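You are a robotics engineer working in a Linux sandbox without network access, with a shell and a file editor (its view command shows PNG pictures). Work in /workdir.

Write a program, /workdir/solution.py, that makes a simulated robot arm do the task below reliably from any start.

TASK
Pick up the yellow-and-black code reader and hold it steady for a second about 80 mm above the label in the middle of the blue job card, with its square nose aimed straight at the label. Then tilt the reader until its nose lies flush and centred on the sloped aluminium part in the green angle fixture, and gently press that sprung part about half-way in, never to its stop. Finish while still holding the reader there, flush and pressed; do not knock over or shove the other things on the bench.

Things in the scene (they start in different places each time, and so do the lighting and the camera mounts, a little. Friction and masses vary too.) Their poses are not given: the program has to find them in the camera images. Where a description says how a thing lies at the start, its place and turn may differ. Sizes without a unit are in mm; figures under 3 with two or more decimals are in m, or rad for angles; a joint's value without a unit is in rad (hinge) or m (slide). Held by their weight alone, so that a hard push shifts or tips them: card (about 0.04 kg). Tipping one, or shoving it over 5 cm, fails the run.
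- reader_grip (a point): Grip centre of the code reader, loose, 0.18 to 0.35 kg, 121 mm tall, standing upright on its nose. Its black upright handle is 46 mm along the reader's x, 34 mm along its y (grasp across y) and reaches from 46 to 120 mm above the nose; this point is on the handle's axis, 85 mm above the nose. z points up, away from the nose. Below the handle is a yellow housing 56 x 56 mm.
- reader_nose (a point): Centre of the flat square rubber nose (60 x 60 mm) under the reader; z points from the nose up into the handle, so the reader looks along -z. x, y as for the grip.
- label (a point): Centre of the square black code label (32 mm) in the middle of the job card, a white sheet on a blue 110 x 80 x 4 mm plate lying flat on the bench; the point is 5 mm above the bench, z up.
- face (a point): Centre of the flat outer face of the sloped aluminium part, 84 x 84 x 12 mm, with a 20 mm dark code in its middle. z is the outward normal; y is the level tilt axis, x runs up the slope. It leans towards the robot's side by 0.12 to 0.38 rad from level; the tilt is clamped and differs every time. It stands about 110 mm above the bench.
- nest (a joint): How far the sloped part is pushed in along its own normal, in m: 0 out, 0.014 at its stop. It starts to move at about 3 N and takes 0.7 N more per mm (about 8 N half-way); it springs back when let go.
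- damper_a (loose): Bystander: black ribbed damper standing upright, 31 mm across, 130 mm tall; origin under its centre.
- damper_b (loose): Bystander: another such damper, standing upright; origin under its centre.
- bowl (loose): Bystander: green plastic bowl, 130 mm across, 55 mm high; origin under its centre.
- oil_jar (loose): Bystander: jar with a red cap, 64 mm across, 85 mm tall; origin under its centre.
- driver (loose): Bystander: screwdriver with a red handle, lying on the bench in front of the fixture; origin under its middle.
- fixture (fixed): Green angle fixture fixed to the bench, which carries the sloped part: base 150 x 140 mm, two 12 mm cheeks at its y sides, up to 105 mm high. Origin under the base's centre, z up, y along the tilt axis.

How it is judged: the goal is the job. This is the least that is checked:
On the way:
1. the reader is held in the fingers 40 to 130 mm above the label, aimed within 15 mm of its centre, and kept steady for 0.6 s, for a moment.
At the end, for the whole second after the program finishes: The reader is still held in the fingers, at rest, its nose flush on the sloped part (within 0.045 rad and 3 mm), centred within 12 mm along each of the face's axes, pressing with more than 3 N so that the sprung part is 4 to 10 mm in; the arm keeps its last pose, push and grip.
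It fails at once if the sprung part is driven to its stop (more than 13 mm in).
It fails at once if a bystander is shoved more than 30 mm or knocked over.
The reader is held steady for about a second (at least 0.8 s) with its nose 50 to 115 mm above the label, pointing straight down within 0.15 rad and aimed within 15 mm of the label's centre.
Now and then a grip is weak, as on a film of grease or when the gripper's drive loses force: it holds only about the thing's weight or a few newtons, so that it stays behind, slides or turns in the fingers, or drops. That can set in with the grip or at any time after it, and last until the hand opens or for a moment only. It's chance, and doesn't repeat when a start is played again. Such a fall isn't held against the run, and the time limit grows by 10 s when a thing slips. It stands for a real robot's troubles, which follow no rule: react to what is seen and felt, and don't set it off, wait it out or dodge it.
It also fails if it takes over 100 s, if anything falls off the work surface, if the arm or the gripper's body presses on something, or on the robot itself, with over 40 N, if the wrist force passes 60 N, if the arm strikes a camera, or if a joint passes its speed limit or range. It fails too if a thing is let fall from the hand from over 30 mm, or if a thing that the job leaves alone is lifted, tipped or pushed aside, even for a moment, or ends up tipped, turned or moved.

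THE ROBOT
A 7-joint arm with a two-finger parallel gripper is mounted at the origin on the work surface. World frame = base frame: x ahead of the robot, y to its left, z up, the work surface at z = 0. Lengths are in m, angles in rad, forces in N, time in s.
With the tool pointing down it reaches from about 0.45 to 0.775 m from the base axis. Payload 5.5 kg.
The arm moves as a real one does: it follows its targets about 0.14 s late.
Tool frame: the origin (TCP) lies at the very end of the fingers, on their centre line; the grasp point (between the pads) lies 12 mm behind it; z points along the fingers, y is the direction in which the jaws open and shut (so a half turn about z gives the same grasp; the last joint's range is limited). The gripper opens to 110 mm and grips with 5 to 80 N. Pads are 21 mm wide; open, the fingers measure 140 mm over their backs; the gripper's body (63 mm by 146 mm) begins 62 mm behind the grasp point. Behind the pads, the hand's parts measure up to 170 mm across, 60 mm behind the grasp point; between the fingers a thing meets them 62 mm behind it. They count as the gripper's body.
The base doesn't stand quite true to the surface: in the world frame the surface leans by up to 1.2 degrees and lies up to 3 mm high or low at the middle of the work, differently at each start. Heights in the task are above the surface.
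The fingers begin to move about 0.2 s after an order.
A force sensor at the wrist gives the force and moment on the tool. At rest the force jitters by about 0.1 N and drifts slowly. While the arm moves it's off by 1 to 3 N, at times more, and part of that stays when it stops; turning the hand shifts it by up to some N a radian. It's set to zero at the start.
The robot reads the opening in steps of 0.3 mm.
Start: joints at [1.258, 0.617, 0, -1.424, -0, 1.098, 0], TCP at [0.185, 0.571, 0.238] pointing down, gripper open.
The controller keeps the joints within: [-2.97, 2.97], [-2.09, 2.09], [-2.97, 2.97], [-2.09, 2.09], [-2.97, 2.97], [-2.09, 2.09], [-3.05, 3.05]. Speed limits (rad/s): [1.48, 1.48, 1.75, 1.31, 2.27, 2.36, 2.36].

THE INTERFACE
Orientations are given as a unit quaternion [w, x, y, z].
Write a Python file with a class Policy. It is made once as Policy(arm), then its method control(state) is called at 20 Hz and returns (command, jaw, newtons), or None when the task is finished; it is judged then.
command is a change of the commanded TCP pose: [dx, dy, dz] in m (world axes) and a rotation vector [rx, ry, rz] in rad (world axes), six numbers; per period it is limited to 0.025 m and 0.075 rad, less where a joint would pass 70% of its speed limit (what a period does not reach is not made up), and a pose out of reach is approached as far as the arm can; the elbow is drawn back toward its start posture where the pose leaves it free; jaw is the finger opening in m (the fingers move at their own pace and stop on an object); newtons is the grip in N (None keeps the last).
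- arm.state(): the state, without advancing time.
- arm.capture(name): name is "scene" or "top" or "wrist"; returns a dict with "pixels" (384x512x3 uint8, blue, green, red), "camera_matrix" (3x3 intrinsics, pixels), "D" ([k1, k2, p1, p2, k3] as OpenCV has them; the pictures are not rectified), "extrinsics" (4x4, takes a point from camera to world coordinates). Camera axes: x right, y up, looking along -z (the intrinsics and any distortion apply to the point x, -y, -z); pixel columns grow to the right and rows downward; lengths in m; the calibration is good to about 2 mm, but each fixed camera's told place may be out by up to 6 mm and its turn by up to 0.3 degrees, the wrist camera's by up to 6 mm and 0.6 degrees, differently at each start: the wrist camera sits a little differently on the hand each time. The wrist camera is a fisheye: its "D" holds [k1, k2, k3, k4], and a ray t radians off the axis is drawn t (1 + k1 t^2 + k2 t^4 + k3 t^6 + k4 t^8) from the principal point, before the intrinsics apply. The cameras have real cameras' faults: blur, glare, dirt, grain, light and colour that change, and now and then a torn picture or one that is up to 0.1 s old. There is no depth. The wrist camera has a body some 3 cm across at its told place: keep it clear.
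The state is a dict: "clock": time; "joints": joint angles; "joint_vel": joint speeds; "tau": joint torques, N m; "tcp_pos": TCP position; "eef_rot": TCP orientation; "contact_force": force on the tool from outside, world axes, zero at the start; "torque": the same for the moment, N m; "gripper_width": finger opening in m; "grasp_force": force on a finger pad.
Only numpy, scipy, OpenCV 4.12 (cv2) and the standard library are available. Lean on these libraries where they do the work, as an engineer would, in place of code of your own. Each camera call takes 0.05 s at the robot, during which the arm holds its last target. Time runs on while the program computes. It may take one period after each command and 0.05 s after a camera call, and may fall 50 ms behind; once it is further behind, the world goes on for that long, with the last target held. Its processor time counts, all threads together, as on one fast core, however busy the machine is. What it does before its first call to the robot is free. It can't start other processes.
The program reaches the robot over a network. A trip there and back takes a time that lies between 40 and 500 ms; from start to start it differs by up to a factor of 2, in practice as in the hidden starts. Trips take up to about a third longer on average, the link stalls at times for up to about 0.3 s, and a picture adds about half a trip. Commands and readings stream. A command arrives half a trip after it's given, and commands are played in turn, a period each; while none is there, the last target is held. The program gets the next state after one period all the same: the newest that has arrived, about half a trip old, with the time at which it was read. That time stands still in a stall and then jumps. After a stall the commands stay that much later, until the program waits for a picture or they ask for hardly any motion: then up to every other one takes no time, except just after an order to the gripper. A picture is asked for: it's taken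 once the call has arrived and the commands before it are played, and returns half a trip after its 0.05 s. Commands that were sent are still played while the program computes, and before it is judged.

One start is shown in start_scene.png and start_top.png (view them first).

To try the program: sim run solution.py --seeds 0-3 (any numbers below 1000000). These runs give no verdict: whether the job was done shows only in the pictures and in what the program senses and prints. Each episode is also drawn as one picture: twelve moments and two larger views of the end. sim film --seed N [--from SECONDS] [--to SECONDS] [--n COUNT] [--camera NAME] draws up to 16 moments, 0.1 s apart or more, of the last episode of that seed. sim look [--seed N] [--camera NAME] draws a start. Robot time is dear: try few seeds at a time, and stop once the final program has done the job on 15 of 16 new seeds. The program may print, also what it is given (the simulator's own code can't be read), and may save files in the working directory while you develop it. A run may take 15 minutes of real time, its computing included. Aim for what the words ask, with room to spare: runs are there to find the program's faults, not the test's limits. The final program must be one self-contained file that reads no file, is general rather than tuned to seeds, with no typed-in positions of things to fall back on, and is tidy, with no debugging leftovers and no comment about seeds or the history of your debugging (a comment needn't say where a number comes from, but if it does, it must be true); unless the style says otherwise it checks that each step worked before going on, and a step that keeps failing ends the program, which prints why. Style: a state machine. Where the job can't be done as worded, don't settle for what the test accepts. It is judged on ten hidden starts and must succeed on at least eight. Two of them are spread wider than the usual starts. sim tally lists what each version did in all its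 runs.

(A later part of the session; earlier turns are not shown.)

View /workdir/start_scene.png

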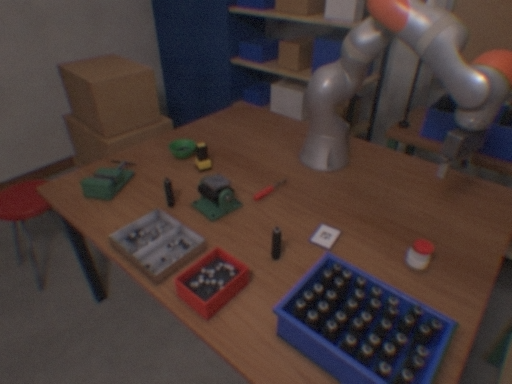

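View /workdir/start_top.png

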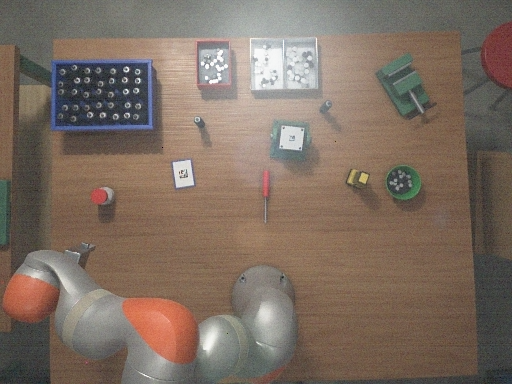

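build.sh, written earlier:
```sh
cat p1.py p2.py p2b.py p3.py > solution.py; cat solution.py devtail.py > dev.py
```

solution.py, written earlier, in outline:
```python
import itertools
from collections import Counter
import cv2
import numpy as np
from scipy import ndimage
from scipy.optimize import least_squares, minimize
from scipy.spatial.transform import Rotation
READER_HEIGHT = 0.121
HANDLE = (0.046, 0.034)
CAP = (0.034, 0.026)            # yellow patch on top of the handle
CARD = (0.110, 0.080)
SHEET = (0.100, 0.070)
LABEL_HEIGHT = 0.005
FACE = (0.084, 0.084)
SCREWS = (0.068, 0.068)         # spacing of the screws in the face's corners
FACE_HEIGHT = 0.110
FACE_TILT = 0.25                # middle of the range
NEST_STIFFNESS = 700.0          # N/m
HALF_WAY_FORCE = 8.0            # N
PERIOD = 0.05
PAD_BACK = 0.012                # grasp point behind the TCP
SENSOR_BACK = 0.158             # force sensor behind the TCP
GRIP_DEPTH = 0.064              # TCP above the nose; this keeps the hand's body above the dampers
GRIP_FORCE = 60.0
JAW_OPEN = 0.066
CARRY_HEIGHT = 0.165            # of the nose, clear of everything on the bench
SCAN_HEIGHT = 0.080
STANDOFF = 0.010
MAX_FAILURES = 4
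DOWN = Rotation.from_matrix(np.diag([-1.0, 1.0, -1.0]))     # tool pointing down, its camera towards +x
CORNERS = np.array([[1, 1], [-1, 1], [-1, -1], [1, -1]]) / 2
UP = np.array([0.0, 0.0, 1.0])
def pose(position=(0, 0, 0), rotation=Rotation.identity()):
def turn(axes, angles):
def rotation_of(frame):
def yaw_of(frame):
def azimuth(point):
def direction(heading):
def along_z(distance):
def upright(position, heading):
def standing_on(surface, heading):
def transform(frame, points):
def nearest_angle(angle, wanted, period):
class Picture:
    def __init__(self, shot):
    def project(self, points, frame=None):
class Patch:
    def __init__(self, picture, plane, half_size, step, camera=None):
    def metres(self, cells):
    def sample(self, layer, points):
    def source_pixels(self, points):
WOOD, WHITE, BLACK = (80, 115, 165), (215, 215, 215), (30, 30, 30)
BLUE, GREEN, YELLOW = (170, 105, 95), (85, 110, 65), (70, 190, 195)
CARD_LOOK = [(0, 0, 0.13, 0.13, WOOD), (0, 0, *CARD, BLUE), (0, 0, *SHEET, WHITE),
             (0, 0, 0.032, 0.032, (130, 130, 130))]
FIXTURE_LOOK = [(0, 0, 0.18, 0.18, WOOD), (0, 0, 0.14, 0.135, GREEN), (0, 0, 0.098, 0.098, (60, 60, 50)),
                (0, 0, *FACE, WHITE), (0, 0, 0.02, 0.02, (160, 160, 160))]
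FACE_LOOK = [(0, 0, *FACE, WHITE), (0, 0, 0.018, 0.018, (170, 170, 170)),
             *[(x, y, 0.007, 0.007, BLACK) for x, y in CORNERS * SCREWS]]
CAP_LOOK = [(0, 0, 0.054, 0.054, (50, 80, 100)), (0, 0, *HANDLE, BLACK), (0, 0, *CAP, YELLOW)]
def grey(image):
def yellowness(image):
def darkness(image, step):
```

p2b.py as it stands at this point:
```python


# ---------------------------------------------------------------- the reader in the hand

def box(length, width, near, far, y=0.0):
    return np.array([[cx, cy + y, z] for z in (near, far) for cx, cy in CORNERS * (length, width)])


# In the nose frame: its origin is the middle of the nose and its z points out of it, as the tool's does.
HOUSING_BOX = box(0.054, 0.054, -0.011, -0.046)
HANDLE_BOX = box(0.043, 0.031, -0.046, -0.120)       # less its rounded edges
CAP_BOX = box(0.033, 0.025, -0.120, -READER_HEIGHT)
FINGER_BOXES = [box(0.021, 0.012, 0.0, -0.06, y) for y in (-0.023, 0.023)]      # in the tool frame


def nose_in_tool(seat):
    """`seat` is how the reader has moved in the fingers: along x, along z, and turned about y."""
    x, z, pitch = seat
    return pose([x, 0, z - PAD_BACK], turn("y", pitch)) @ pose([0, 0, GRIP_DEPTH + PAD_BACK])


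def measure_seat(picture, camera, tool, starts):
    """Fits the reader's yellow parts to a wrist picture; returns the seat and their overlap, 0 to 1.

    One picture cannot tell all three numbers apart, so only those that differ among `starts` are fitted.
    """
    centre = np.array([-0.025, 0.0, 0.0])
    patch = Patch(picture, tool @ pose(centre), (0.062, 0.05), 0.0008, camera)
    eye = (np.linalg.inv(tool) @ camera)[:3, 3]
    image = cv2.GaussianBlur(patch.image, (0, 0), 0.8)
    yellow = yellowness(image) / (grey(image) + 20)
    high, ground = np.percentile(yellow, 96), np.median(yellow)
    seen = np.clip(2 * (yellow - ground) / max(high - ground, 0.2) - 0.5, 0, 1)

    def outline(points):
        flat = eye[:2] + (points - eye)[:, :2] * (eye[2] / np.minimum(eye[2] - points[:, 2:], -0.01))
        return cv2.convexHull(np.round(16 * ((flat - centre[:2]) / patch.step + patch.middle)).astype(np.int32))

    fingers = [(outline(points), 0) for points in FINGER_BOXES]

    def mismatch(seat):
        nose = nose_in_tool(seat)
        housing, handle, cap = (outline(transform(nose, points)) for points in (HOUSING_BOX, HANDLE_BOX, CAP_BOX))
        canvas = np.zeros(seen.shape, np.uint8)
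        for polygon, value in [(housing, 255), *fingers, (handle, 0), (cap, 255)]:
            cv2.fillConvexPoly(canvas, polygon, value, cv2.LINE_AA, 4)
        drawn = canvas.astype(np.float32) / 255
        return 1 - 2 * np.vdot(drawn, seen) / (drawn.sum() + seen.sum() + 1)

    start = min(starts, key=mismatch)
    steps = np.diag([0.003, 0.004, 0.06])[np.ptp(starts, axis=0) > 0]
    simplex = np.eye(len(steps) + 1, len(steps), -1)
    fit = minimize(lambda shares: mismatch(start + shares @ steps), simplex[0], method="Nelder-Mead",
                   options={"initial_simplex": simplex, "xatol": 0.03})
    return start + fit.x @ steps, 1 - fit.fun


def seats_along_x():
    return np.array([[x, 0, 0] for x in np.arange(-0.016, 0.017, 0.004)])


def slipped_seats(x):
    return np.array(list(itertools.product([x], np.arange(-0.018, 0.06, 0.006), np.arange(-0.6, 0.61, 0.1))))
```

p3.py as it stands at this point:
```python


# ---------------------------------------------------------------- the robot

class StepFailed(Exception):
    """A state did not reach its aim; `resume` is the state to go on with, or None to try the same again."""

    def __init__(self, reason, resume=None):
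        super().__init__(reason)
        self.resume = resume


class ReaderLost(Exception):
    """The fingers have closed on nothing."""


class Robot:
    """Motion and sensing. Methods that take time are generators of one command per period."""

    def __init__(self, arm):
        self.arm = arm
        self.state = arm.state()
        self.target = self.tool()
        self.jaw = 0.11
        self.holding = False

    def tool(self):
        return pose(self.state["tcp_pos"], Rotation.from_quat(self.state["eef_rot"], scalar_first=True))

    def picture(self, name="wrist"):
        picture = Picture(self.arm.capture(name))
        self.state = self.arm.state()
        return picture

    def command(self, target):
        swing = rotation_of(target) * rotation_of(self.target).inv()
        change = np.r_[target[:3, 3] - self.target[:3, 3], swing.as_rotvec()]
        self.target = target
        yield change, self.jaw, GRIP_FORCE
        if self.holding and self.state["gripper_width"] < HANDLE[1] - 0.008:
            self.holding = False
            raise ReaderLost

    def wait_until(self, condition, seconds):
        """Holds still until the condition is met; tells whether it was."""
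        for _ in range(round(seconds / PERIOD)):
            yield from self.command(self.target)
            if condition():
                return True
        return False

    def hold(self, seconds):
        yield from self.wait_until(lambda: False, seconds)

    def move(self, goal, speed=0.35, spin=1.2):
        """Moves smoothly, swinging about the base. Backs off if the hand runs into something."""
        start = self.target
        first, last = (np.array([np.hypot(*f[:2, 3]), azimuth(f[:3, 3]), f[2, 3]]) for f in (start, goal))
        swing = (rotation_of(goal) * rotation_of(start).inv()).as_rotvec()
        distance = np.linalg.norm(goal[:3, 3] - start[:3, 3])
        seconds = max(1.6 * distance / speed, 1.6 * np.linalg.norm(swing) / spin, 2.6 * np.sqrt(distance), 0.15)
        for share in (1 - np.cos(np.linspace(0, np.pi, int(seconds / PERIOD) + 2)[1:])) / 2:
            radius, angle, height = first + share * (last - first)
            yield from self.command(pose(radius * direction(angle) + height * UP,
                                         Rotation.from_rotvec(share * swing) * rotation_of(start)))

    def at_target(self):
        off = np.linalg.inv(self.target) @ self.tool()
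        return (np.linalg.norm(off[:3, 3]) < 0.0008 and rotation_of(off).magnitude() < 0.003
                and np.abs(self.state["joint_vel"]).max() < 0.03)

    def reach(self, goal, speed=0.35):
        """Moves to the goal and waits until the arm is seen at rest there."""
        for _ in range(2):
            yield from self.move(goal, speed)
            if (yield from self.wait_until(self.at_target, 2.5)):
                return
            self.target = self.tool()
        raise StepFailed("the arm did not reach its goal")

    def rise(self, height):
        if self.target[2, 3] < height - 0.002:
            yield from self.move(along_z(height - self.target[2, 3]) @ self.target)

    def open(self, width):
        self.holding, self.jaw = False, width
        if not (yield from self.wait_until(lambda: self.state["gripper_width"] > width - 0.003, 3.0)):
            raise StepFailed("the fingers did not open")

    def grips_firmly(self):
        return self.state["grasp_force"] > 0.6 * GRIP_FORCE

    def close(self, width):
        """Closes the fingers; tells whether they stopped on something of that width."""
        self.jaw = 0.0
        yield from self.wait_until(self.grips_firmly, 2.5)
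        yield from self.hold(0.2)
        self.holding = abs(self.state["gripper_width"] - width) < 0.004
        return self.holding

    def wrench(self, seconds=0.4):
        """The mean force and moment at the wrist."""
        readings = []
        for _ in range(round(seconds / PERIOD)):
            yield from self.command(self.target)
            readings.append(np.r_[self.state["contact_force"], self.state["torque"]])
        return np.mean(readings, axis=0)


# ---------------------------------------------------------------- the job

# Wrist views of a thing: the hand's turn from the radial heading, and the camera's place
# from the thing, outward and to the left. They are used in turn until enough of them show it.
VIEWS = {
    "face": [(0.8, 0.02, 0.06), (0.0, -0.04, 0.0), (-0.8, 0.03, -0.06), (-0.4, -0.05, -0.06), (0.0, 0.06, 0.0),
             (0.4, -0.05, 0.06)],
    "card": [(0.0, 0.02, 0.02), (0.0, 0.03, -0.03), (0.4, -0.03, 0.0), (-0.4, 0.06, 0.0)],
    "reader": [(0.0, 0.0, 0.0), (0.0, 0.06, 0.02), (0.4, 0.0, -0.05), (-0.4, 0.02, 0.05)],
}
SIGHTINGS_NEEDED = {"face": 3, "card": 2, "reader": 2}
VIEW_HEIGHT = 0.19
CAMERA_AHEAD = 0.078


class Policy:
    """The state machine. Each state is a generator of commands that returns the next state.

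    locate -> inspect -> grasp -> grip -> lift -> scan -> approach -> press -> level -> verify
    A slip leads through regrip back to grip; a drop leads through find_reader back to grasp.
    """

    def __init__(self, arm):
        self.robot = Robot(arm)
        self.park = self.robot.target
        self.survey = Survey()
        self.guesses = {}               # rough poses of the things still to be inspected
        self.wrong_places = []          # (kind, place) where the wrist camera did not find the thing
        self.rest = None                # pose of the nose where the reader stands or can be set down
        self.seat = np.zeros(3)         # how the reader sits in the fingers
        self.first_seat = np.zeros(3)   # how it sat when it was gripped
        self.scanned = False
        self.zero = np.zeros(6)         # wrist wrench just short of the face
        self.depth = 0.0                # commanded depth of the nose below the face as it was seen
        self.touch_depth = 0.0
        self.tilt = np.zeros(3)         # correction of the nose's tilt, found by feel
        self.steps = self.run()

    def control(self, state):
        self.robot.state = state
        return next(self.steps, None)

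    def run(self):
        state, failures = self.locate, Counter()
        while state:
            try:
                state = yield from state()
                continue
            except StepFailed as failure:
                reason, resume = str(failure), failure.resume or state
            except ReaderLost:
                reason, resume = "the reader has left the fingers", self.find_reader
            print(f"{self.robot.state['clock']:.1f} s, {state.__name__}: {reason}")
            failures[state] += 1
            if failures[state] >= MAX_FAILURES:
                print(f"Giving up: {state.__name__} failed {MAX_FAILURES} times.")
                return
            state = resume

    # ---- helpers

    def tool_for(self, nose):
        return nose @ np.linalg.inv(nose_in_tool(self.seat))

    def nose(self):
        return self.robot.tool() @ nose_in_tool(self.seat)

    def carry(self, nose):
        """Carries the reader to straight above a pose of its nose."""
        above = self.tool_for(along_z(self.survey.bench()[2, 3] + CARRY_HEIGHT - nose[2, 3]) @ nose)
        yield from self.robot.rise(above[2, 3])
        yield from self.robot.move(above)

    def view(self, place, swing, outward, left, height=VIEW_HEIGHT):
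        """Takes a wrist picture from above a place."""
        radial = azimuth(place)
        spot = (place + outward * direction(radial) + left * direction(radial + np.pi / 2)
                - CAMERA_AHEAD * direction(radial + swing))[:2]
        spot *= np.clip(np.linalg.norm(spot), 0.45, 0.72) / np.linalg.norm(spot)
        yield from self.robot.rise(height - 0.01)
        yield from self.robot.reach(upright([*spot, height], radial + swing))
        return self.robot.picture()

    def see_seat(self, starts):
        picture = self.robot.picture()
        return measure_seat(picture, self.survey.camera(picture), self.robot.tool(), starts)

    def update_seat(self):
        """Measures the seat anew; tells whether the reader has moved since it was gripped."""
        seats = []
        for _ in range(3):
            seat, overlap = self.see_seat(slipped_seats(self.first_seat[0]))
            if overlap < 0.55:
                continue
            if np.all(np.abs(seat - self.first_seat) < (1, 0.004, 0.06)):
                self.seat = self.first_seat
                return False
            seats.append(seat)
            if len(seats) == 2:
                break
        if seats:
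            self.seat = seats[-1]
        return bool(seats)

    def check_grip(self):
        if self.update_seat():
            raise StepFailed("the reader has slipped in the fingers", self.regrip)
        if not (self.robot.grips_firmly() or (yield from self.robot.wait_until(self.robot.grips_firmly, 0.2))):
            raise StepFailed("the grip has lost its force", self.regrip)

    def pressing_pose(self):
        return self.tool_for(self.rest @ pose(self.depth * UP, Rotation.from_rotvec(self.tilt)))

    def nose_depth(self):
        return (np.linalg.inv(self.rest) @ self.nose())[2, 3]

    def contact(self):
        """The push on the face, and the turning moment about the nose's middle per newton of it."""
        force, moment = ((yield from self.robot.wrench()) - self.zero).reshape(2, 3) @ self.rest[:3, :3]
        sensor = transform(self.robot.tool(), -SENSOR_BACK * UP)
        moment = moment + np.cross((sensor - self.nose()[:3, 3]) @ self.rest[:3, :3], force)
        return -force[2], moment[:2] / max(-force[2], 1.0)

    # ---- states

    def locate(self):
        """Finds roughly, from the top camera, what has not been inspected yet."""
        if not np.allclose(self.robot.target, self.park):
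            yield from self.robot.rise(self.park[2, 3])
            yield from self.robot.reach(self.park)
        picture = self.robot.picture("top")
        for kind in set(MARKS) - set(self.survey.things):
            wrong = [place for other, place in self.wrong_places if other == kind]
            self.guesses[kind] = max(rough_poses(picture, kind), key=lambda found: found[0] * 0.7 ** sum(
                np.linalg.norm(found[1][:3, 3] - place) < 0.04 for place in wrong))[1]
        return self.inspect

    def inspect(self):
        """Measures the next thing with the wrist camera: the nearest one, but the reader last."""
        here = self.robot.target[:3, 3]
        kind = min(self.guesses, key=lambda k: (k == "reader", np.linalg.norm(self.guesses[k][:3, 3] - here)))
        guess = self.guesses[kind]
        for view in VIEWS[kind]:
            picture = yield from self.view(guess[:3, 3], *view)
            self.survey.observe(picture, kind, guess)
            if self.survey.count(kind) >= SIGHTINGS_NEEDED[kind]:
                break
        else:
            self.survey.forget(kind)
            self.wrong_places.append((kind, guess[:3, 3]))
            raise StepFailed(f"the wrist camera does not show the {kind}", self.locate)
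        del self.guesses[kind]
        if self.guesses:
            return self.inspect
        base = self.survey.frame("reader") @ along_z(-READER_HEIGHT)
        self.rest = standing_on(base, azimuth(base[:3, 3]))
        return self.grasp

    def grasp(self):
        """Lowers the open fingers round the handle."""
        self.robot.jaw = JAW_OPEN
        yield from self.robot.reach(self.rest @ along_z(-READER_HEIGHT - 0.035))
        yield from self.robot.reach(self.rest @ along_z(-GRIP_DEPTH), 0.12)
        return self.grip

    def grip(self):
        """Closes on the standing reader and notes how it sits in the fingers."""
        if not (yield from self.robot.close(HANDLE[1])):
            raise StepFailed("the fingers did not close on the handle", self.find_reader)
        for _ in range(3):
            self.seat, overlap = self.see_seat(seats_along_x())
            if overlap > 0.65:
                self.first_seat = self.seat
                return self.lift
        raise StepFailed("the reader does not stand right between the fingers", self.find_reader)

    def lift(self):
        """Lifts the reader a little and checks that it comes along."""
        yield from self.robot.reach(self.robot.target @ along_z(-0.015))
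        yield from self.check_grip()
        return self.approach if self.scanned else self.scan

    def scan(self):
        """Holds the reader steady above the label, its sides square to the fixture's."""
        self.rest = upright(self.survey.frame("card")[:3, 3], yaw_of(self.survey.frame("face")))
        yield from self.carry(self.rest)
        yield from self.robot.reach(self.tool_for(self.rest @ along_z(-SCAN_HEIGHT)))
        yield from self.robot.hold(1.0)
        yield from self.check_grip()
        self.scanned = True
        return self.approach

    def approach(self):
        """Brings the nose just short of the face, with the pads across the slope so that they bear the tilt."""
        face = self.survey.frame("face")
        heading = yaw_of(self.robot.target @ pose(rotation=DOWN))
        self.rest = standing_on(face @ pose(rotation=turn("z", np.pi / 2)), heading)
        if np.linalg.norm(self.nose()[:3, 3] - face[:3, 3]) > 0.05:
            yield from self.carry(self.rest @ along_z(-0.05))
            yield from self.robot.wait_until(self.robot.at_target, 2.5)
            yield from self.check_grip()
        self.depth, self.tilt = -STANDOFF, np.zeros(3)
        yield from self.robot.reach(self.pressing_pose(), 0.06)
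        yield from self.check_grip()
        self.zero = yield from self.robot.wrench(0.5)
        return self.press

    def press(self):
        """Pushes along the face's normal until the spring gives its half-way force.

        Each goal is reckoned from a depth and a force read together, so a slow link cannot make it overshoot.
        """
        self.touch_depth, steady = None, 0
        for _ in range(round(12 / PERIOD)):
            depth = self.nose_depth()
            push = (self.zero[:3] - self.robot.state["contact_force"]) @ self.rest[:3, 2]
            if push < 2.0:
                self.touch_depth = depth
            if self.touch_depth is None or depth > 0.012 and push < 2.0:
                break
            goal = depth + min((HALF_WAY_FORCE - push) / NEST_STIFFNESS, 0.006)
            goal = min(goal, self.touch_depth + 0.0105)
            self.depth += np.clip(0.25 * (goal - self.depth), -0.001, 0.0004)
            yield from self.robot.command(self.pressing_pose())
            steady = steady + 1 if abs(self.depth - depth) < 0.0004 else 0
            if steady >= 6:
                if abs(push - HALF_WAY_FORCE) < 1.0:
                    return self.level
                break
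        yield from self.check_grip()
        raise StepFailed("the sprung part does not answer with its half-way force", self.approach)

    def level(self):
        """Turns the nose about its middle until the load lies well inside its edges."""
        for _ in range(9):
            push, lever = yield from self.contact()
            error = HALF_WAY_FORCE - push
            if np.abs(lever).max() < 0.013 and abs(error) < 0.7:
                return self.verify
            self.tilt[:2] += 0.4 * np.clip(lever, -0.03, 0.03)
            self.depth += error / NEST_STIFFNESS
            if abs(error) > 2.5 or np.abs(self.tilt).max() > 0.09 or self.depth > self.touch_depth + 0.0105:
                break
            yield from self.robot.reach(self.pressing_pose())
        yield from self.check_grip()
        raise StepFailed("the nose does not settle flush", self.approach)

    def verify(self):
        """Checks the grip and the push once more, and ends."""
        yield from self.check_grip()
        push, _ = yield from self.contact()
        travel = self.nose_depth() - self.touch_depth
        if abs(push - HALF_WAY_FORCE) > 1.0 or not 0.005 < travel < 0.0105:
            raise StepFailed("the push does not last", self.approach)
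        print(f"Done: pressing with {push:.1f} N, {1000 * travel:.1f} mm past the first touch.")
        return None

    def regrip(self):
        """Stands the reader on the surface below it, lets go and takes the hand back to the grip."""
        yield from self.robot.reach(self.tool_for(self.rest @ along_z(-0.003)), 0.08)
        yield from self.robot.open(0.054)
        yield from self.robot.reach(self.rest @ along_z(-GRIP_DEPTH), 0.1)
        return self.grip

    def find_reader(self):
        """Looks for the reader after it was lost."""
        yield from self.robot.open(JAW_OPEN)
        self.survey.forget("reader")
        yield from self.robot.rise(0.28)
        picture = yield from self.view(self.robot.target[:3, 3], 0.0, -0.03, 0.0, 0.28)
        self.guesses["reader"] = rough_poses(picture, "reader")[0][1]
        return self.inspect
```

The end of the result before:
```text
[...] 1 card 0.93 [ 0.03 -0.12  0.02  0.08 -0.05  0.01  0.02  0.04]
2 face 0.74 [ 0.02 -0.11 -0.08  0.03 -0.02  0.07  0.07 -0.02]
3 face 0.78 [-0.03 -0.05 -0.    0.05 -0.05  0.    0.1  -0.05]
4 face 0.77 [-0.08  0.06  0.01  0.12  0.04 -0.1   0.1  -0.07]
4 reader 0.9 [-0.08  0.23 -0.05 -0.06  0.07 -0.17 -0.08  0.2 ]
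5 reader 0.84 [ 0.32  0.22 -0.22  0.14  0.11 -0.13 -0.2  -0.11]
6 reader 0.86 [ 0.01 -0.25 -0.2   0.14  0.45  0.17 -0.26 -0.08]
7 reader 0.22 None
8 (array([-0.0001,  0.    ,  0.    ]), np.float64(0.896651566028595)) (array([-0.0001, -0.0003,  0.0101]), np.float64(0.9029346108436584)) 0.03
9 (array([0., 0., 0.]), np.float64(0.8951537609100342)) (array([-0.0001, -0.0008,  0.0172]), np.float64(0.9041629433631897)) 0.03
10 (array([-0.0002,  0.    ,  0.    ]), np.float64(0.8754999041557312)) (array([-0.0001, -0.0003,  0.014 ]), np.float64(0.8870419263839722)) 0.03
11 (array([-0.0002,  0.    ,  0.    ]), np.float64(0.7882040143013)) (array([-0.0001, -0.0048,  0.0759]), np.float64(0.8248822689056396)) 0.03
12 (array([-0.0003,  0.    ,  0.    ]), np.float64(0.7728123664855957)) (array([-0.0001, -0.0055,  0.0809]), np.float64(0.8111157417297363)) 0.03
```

```bash
cd /workdir; python3 - <<'E'
s=open('p2b.py').read()
s=s[:s.index("def measure_seat")]+'''class HandView:
    """A wrist picture of the held reader, to be compared with drawings of its yellow parts."""

    CENTRE = np.array([-0.025, 0.0, 0.0])

    def __init__(self, picture, camera, tool):
        self.patch = Patch(picture, tool @ pose(self.CENTRE), (0.062, 0.05), 0.0008, camera)
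        self.eye = (np.linalg.inv(tool) @ camera)[:3, 3]
        image = cv2.GaussianBlur(self.patch.image, (0, 0), 0.8)
        yellow = yellowness(image) / (grey(image) + 20)
        high, ground = np.percentile(yellow, 96), np.median(yellow)
        seen = np.clip(3 * (yellow - ground) / max(high - ground, 0.2) - 0.9, 0, 1).astype(np.float32)
        self.seen = cv2.morphologyEx(seen, cv2.MORPH_CLOSE, np.ones((1, 9)))     # fills in the green lamp
        self.fingers = [(self.outline(points), 0) for points in FINGER_BOXES]

    def outline(self, points):
        rays = points - self.eye
        flat = self.eye[:2] - rays[:, :2] * self.eye[2] / np.maximum(rays[:, 2:], 0.01)
        cells = (flat - self.CENTRE[:2]) / self.patch.step + self.patch.middle
        return cv2.convexHull(np.round(16 * cells).astype(np.int32))

    def overlap(self, seat):
        """How well the reader in that seat agrees with the picture, 0 to 1."""
        nose = nose_in_tool(seat)
        housing, handle, cap = (self.outline(transform(nose, part)) for part in (HOUSING_BOX, HANDLE_BOX, CAP_BOX))
        canvas = np.zeros(self.seen.shape, np.uint8)
        for polygon, value in [(housing, 255), *self.fingers, (handle, 0), (cap, 255)]:
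            cv2.fillConvexPoly(canvas, polygon, value, cv2.LINE_AA, 4)
        drawn = canvas.astype(np.float32) / 255
        return 2 * np.vdot(drawn, self.seen) / (drawn.sum() + self.seen.sum() + 1)

    def fit(self, *ranges):
        """The best seat and its overlap. One picture cannot tell all three numbers apart: give one a single value."""
        start = np.array(max(itertools.product(*ranges), key=self.overlap))
        steps = np.diag([0.003, 0.004, 0.06])[[len(values) > 1 for values in ranges]]
        simplex = np.eye(len(steps) + 1, len(steps), -1)
        best = minimize(lambda shares: -self.overlap(start + shares @ steps), simplex[0], method="Nelder-Mead",
                        options={"initial_simplex": simplex, "xatol": 0.03})
        return start + best.x @ steps, -best.fun
'''
open('p2b.py','w').write(s)
s=open('p3.py').read()
a=s.index("    def see_seat");b=s.index("    def check_grip")
s=s[:a]+'''    def hand_view(self):
        picture = self.robot.picture()
        return HandView(picture, self.survey.camera(picture), self.robot.tool())

    def has_slipped(self):
        """Measures the seat anew; it takes two pictures that show a change to believe it."""
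        changed = []
        for _ in range(3):
            view = self.hand_view()
            seat, overlap = view.fit(self.seat[:1], np.arange(-0.018, 0.06, 0.006), np.arange(-0.6, 0.61, 0.1))
            if overlap < 0.55:
                continue
            if overlap - view.overlap(self.seat) < 0.07:
                return False
            changed.append(seat)
            if len(changed) == 2:
                break
        if not changed:
            raise StepFailed("the reader cannot be made out in the fingers")
        self.seat = changed[-1]
        return True

'''+s[b:]
s=s.replace("if self.update_seat():","if self.has_slipped():")
s=s.replace("        self.first_seat = np.zeros(3)   # how it sat when it was gripped\n","")
s=s.replace("self.see_seat(seats_along_x())","self.hand_view().fit(np.arange(-0.016, 0.017, 0.004), [0.0], [0.0])").replace("                self.first_seat = self.seat\n","")
s=s.replace(' Backs off if the hand runs into something."""','"""')
open('p3.py','w').write(s)
s=open('devtail.py').read()
a=s.index("_ss = ");b=s.index("_ct = ")
s=s[:a]+'''_ss = HandView.fit
def _see(s, *rg):
    r = _ss(s, *rg); print('seat(%.1f %.1f %.3f o%.2f d%.2f)' % (r[0][0]*1e3, r[0][1]*1e3, r[0][2], r[1], r[1]-s.overlap([r[0][0],0,0])), end=' '); return r
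HandView.fit = _see
'''+s[b:]
open('devtail.py','w').write(s)
E
sh build.sh
cat > t5.py <<'E'
from solution import *
import pickle,sys
np.set_printoptions(precision=4,suppress=True,linewidth=150)
def tool(st): return pose(st["tcp_pos"], Rotation.from_quat(st["eef_rot"], scalar_first=True))
for f in sys.argv[1:]:
    c,l,sh,th=pickle.load(open(f,'rb')); S=Survey(); S.shared=sh; s0=None; print(f)
    for i,(n,cap,st) in enumerate(c):
        if n=='wrist' and 0.025<st['gripper_width']<0.04:
            P=Picture(cap);V=HandView(P,S.camera(P),tool(st))
            if s0 is None: s0=V.fit(np.arange(-0.016, 0.017, 0.004), [0.0], [0.0])[0]
            s,o=V.fit(s0[:1], np.arange(-0.018, 0.06, 0.006), np.arange(-0.6, 0.61, 0.1))
            print(i,s,round(o,2),round(o-V.overlap(s0),3),np.array([o-V.overlap(s0+d) for d in ([0,.003,0],[0,-.003,0],[0,0,.04],[0,0,-.04])]))
E
python3 t5.py data/r*.pkl; sim run dev.py --seeds 4-7
```

```text
data/r213770119.pkl
8 [ 0.0006 -0.0001  0.0048] 0.95 0.001 [0.0663 0.0737 0.0619 0.0954]
9 [0.0006 0.0001 0.0027] 0.95 0.002 [0.0632 0.0765 0.0629 0.0944]
10 [0.0006 0.0002 0.0008] 0.95 0.002 [0.0568 0.082  0.0657 0.087 ]
11 [0.0006 0.0001 0.0039] 0.93 0.003 [0.0583 0.0708 0.0641 0.0863]
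12 [0.0006 0.     0.0032] 0.93 0.001 [0.0537 0.0805 0.0642 0.0888]
data/r213771278.pkl
8 [-0.0002 -0.0003  0.0088] 0.91 0.006 [0.0523 0.0584 0.0408 0.0923]
9 [-0.0002 -0.0008  0.0153] 0.92 0.01 [0.0567 0.0629 0.0384 0.1001]
10 [-0.0002 -0.0002  0.0139] 0.91 0.013 [0.05   0.0728 0.0313 0.1085]
11 [-0.0002 -0.0037  0.0608] 0.82 0.037 [0.0654 0.0912 0.0277 0.1319]
12 [-0.0002 -0.0046  0.0698] 0.82 0.038 [0.0767 0.092  0.0366 0.1309]
seed 4: ran (66.97 s, 0.47 s of it while the program computed)
  peaks (forces smoothed over 0.04 s; joint_speed as a share of its limit): {'wrist_N': 6.41, 'joint_speed': 0.52}
  printed:
    [0.0] locate [0.4] inspect face 1 face 2 face 3 [15.0] inspect card 1 card 2 [19.5] inspect reader 1 reader 2 [27.6] grasp [30.7] grip seat(-0.1 0.0 0.000 o0.80 d0.00) [32.4] lift seat(-0.1 -1.4 0.028 o0.83 d0.02) [33.8] scan seat(-0.1 -2.4 0.039 o0.79 d0.03) [40.8] approach seat(-0.1 -0.8 0.021 o0.80 d0.02) seat(-0.1 -7.0 0.101 o0.77 d0.10) seat(-0.1 -7.2 0.104 o0.77 d0.10) 49.9 s, approach: the reader has slipped in the fingers
    [49.9] regrip [52.7] grip seat(-8.5 0.0 0.000 o0.76 d0.00) [54.3] lift seat(-8.5 -2.6 0.041 o0.82 d0.01) [55.7] approach seat(-8.5 -8.2 0.103 o0.82 d0.05) [57.7] press [60.7] level c(8.0N 18 4 d6.7 t0.000 0.000) c(7.7N 15 -2 d6.6 t0.007 0.002) c(8.1N 15 -2 d7.1 t0.013 0.001) c(7.9N 12 -1 d6.9 t0.019 0.000) [64.3] verify seat(-8.5 -8.2 0.102 o0.83 d0.05) c(7.9N 10 0 d6.9 t0.019 0.000) Done: pressing with 7.9 N, 9.3 mm past the first touch.
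    data/r214071673.pkl
seed 5: ran (69.23 s, 0.46 s of it while the program computed)
  peaks (forces smoothed over 0.04 s; joint_speed as a share of its limit): {'wrist_N': 6.57, 'joint_speed': 0.43}
  printed:
    [0.0] locate [0.5] inspect card 1 card 2 [6.7] inspect face 1 face 2 face 3 [18.0] inspect reader 1 reader 2 [22.8] grasp [28.6] grip seat(-0.4 0.0 0.000 o0.66 d0.00) [30.3] lift seat(-0.4 13.4 0.025 o0.90 d0.21) seat(-0.4 13.4 0.022 o0.90 d0.20) 32.1 s, lift: the reader has slipped in the fingers
    [32.1] regrip [34.3] grip seat(-0.1 0.0 0.000 o0.65 d0.00) seat(-0.4 0.0 0.000 o0.65 d0.00) seat(-0.4 0.0 0.000 o0.65 d0.00) [36.6] lift seat(-0.4 13.4 0.024 o0.90 d0.21) seat(-0.4 13.4 0.024 o0.90 d0.21) 38.5 s, lift: the reader has slipped in the fingers
    [38.5] regrip [40.8] grip seat(-0.4 0.0 0.000 o0.65 d0.00) seat(-0.4 0.0 0.000 o0.67 d0.00) [42.9] lift seat(-0.4 -9.4 -0.053 o0.72 d0.07) seat(-0.4 -9.4 -0.050 o0.72 d0.07) [44.8] scan seat(-0.4 0.1 0.062 o0.75 d0.03) [53.9] approach seat(-0.4 -0.3 0.011 o0.82 d0.00) seat(-0.4 -1.6 0.028 o0.76 d0.01) [62.7] press [66.2] level c(7.9N -11 3 d9.2 t0.000 0.000) [66.6] verify seat(-0.4 -2.0 0.029 o0.71 d0.01) c(7.9N -12 1 d9.2 t0.000 0.000) Done: pressing with 7.9 N, 9.1 mm past the first touch.
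    data/r214077493.pkl
seed 6: ran (74.09 s, 0.45 s of it while the program computed)
  peaks (forces smoothed over 0.04 s; joint_speed as a share of its limit): {'wrist_N': 4.39, 'joint_speed': 0.61}
  printed:
    [0.0] locate [0.4] inspect face 1 face 2 face 3 [15.3] inspect card 1 card 2 [19.6] inspect reader 1 reader 2 [29.2] grasp [32.1] grip seat(-0.5 0.0 0.000 o0.74 d0.00) [33.5] lift seat(-0.5 -1.8 0.035 o0.75 d0.02) [34.8] scan seat(-0.5 -5.9 0.084 o0.76 d0.04) [43.2] approach seat(-0.5 -1.8 0.039 o0.84 d0.03) 55.7 s, approach: the arm did not reach its goal
    [55.7] approach 61.3 s, approach: the arm did not reach its goal
    [61.3] approach 66.9 s, approach: the arm did not reach its goal
    [66.9] approach 72.5 s, approach: the arm did not reach its goal
    Giving up: approach failed 4 times.
    data/r214071903.pkl
seed 7: ran (61.58 s, 0.47 s of it while the program computed)
  peaks (forces smoothed over 0.04 s; joint_speed as a share of its limit): {'wrist_N': 5.88, 'joint_speed': 0.44}
  printed:
    [0.0] locate [0.4] inspect card 1 card 2 [7.1] inspect face 1 face 2 face 3 [17.4] inspect reader 1 reader 2 [21.9] grasp [25.9] grip seat(-0.6 0.0 0.000 o0.95 d0.00) [27.4] lift seat(-0.6 0.2 -0.003 o0.95 d0.00) [28.8] scan seat(-0.6 -0.3 0.001 o0.96 d0.00) [35.6] approach seat(-0.6 -1.1 0.010 o0.92 d0.00) seat(-0.6 -2.4 0.029 o0.90 d0.02) [44.2] press seat(-0.6 -5.6 0.044 o0.87 d0.07) seat(-0.6 -5.6 0.043 o0.87 d0.08) 48.8 s, press: the reader has slipped in the fingers
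    [48.8] regrip [51.1] grip seat(-4.1 0.0 0.000 o0.85 d0.00) [52.5] lift seat(-4.1 -3.1 0.046 o0.89 d0.02) [53.9] approach seat(-4.1 -5.3 0.075 o0.88 d0.03) [55.6] press [58.7] level c(7.9N -13 1 d6.9 t0.000 0.000) [59.1] verify seat(-4.1 -5.2 0.072 o0.87 d0.03) c(8.0N -12 1 d6.9 t0.000 0.000) Done: pressing with 8.0 N, 9.8 mm past the first touch.
    data/r214067969.pkl
seed 4 drawn, picture: /workdir/pics/film_7_4.png
seed 5 drawn, picture: /workdir/pics/film_7_5.png
seed 6 drawn, picture: /workdir/pics/film_7_6.png
seed 7 drawn, picture: /workdir/pics/film_7_7.png
4 run
```

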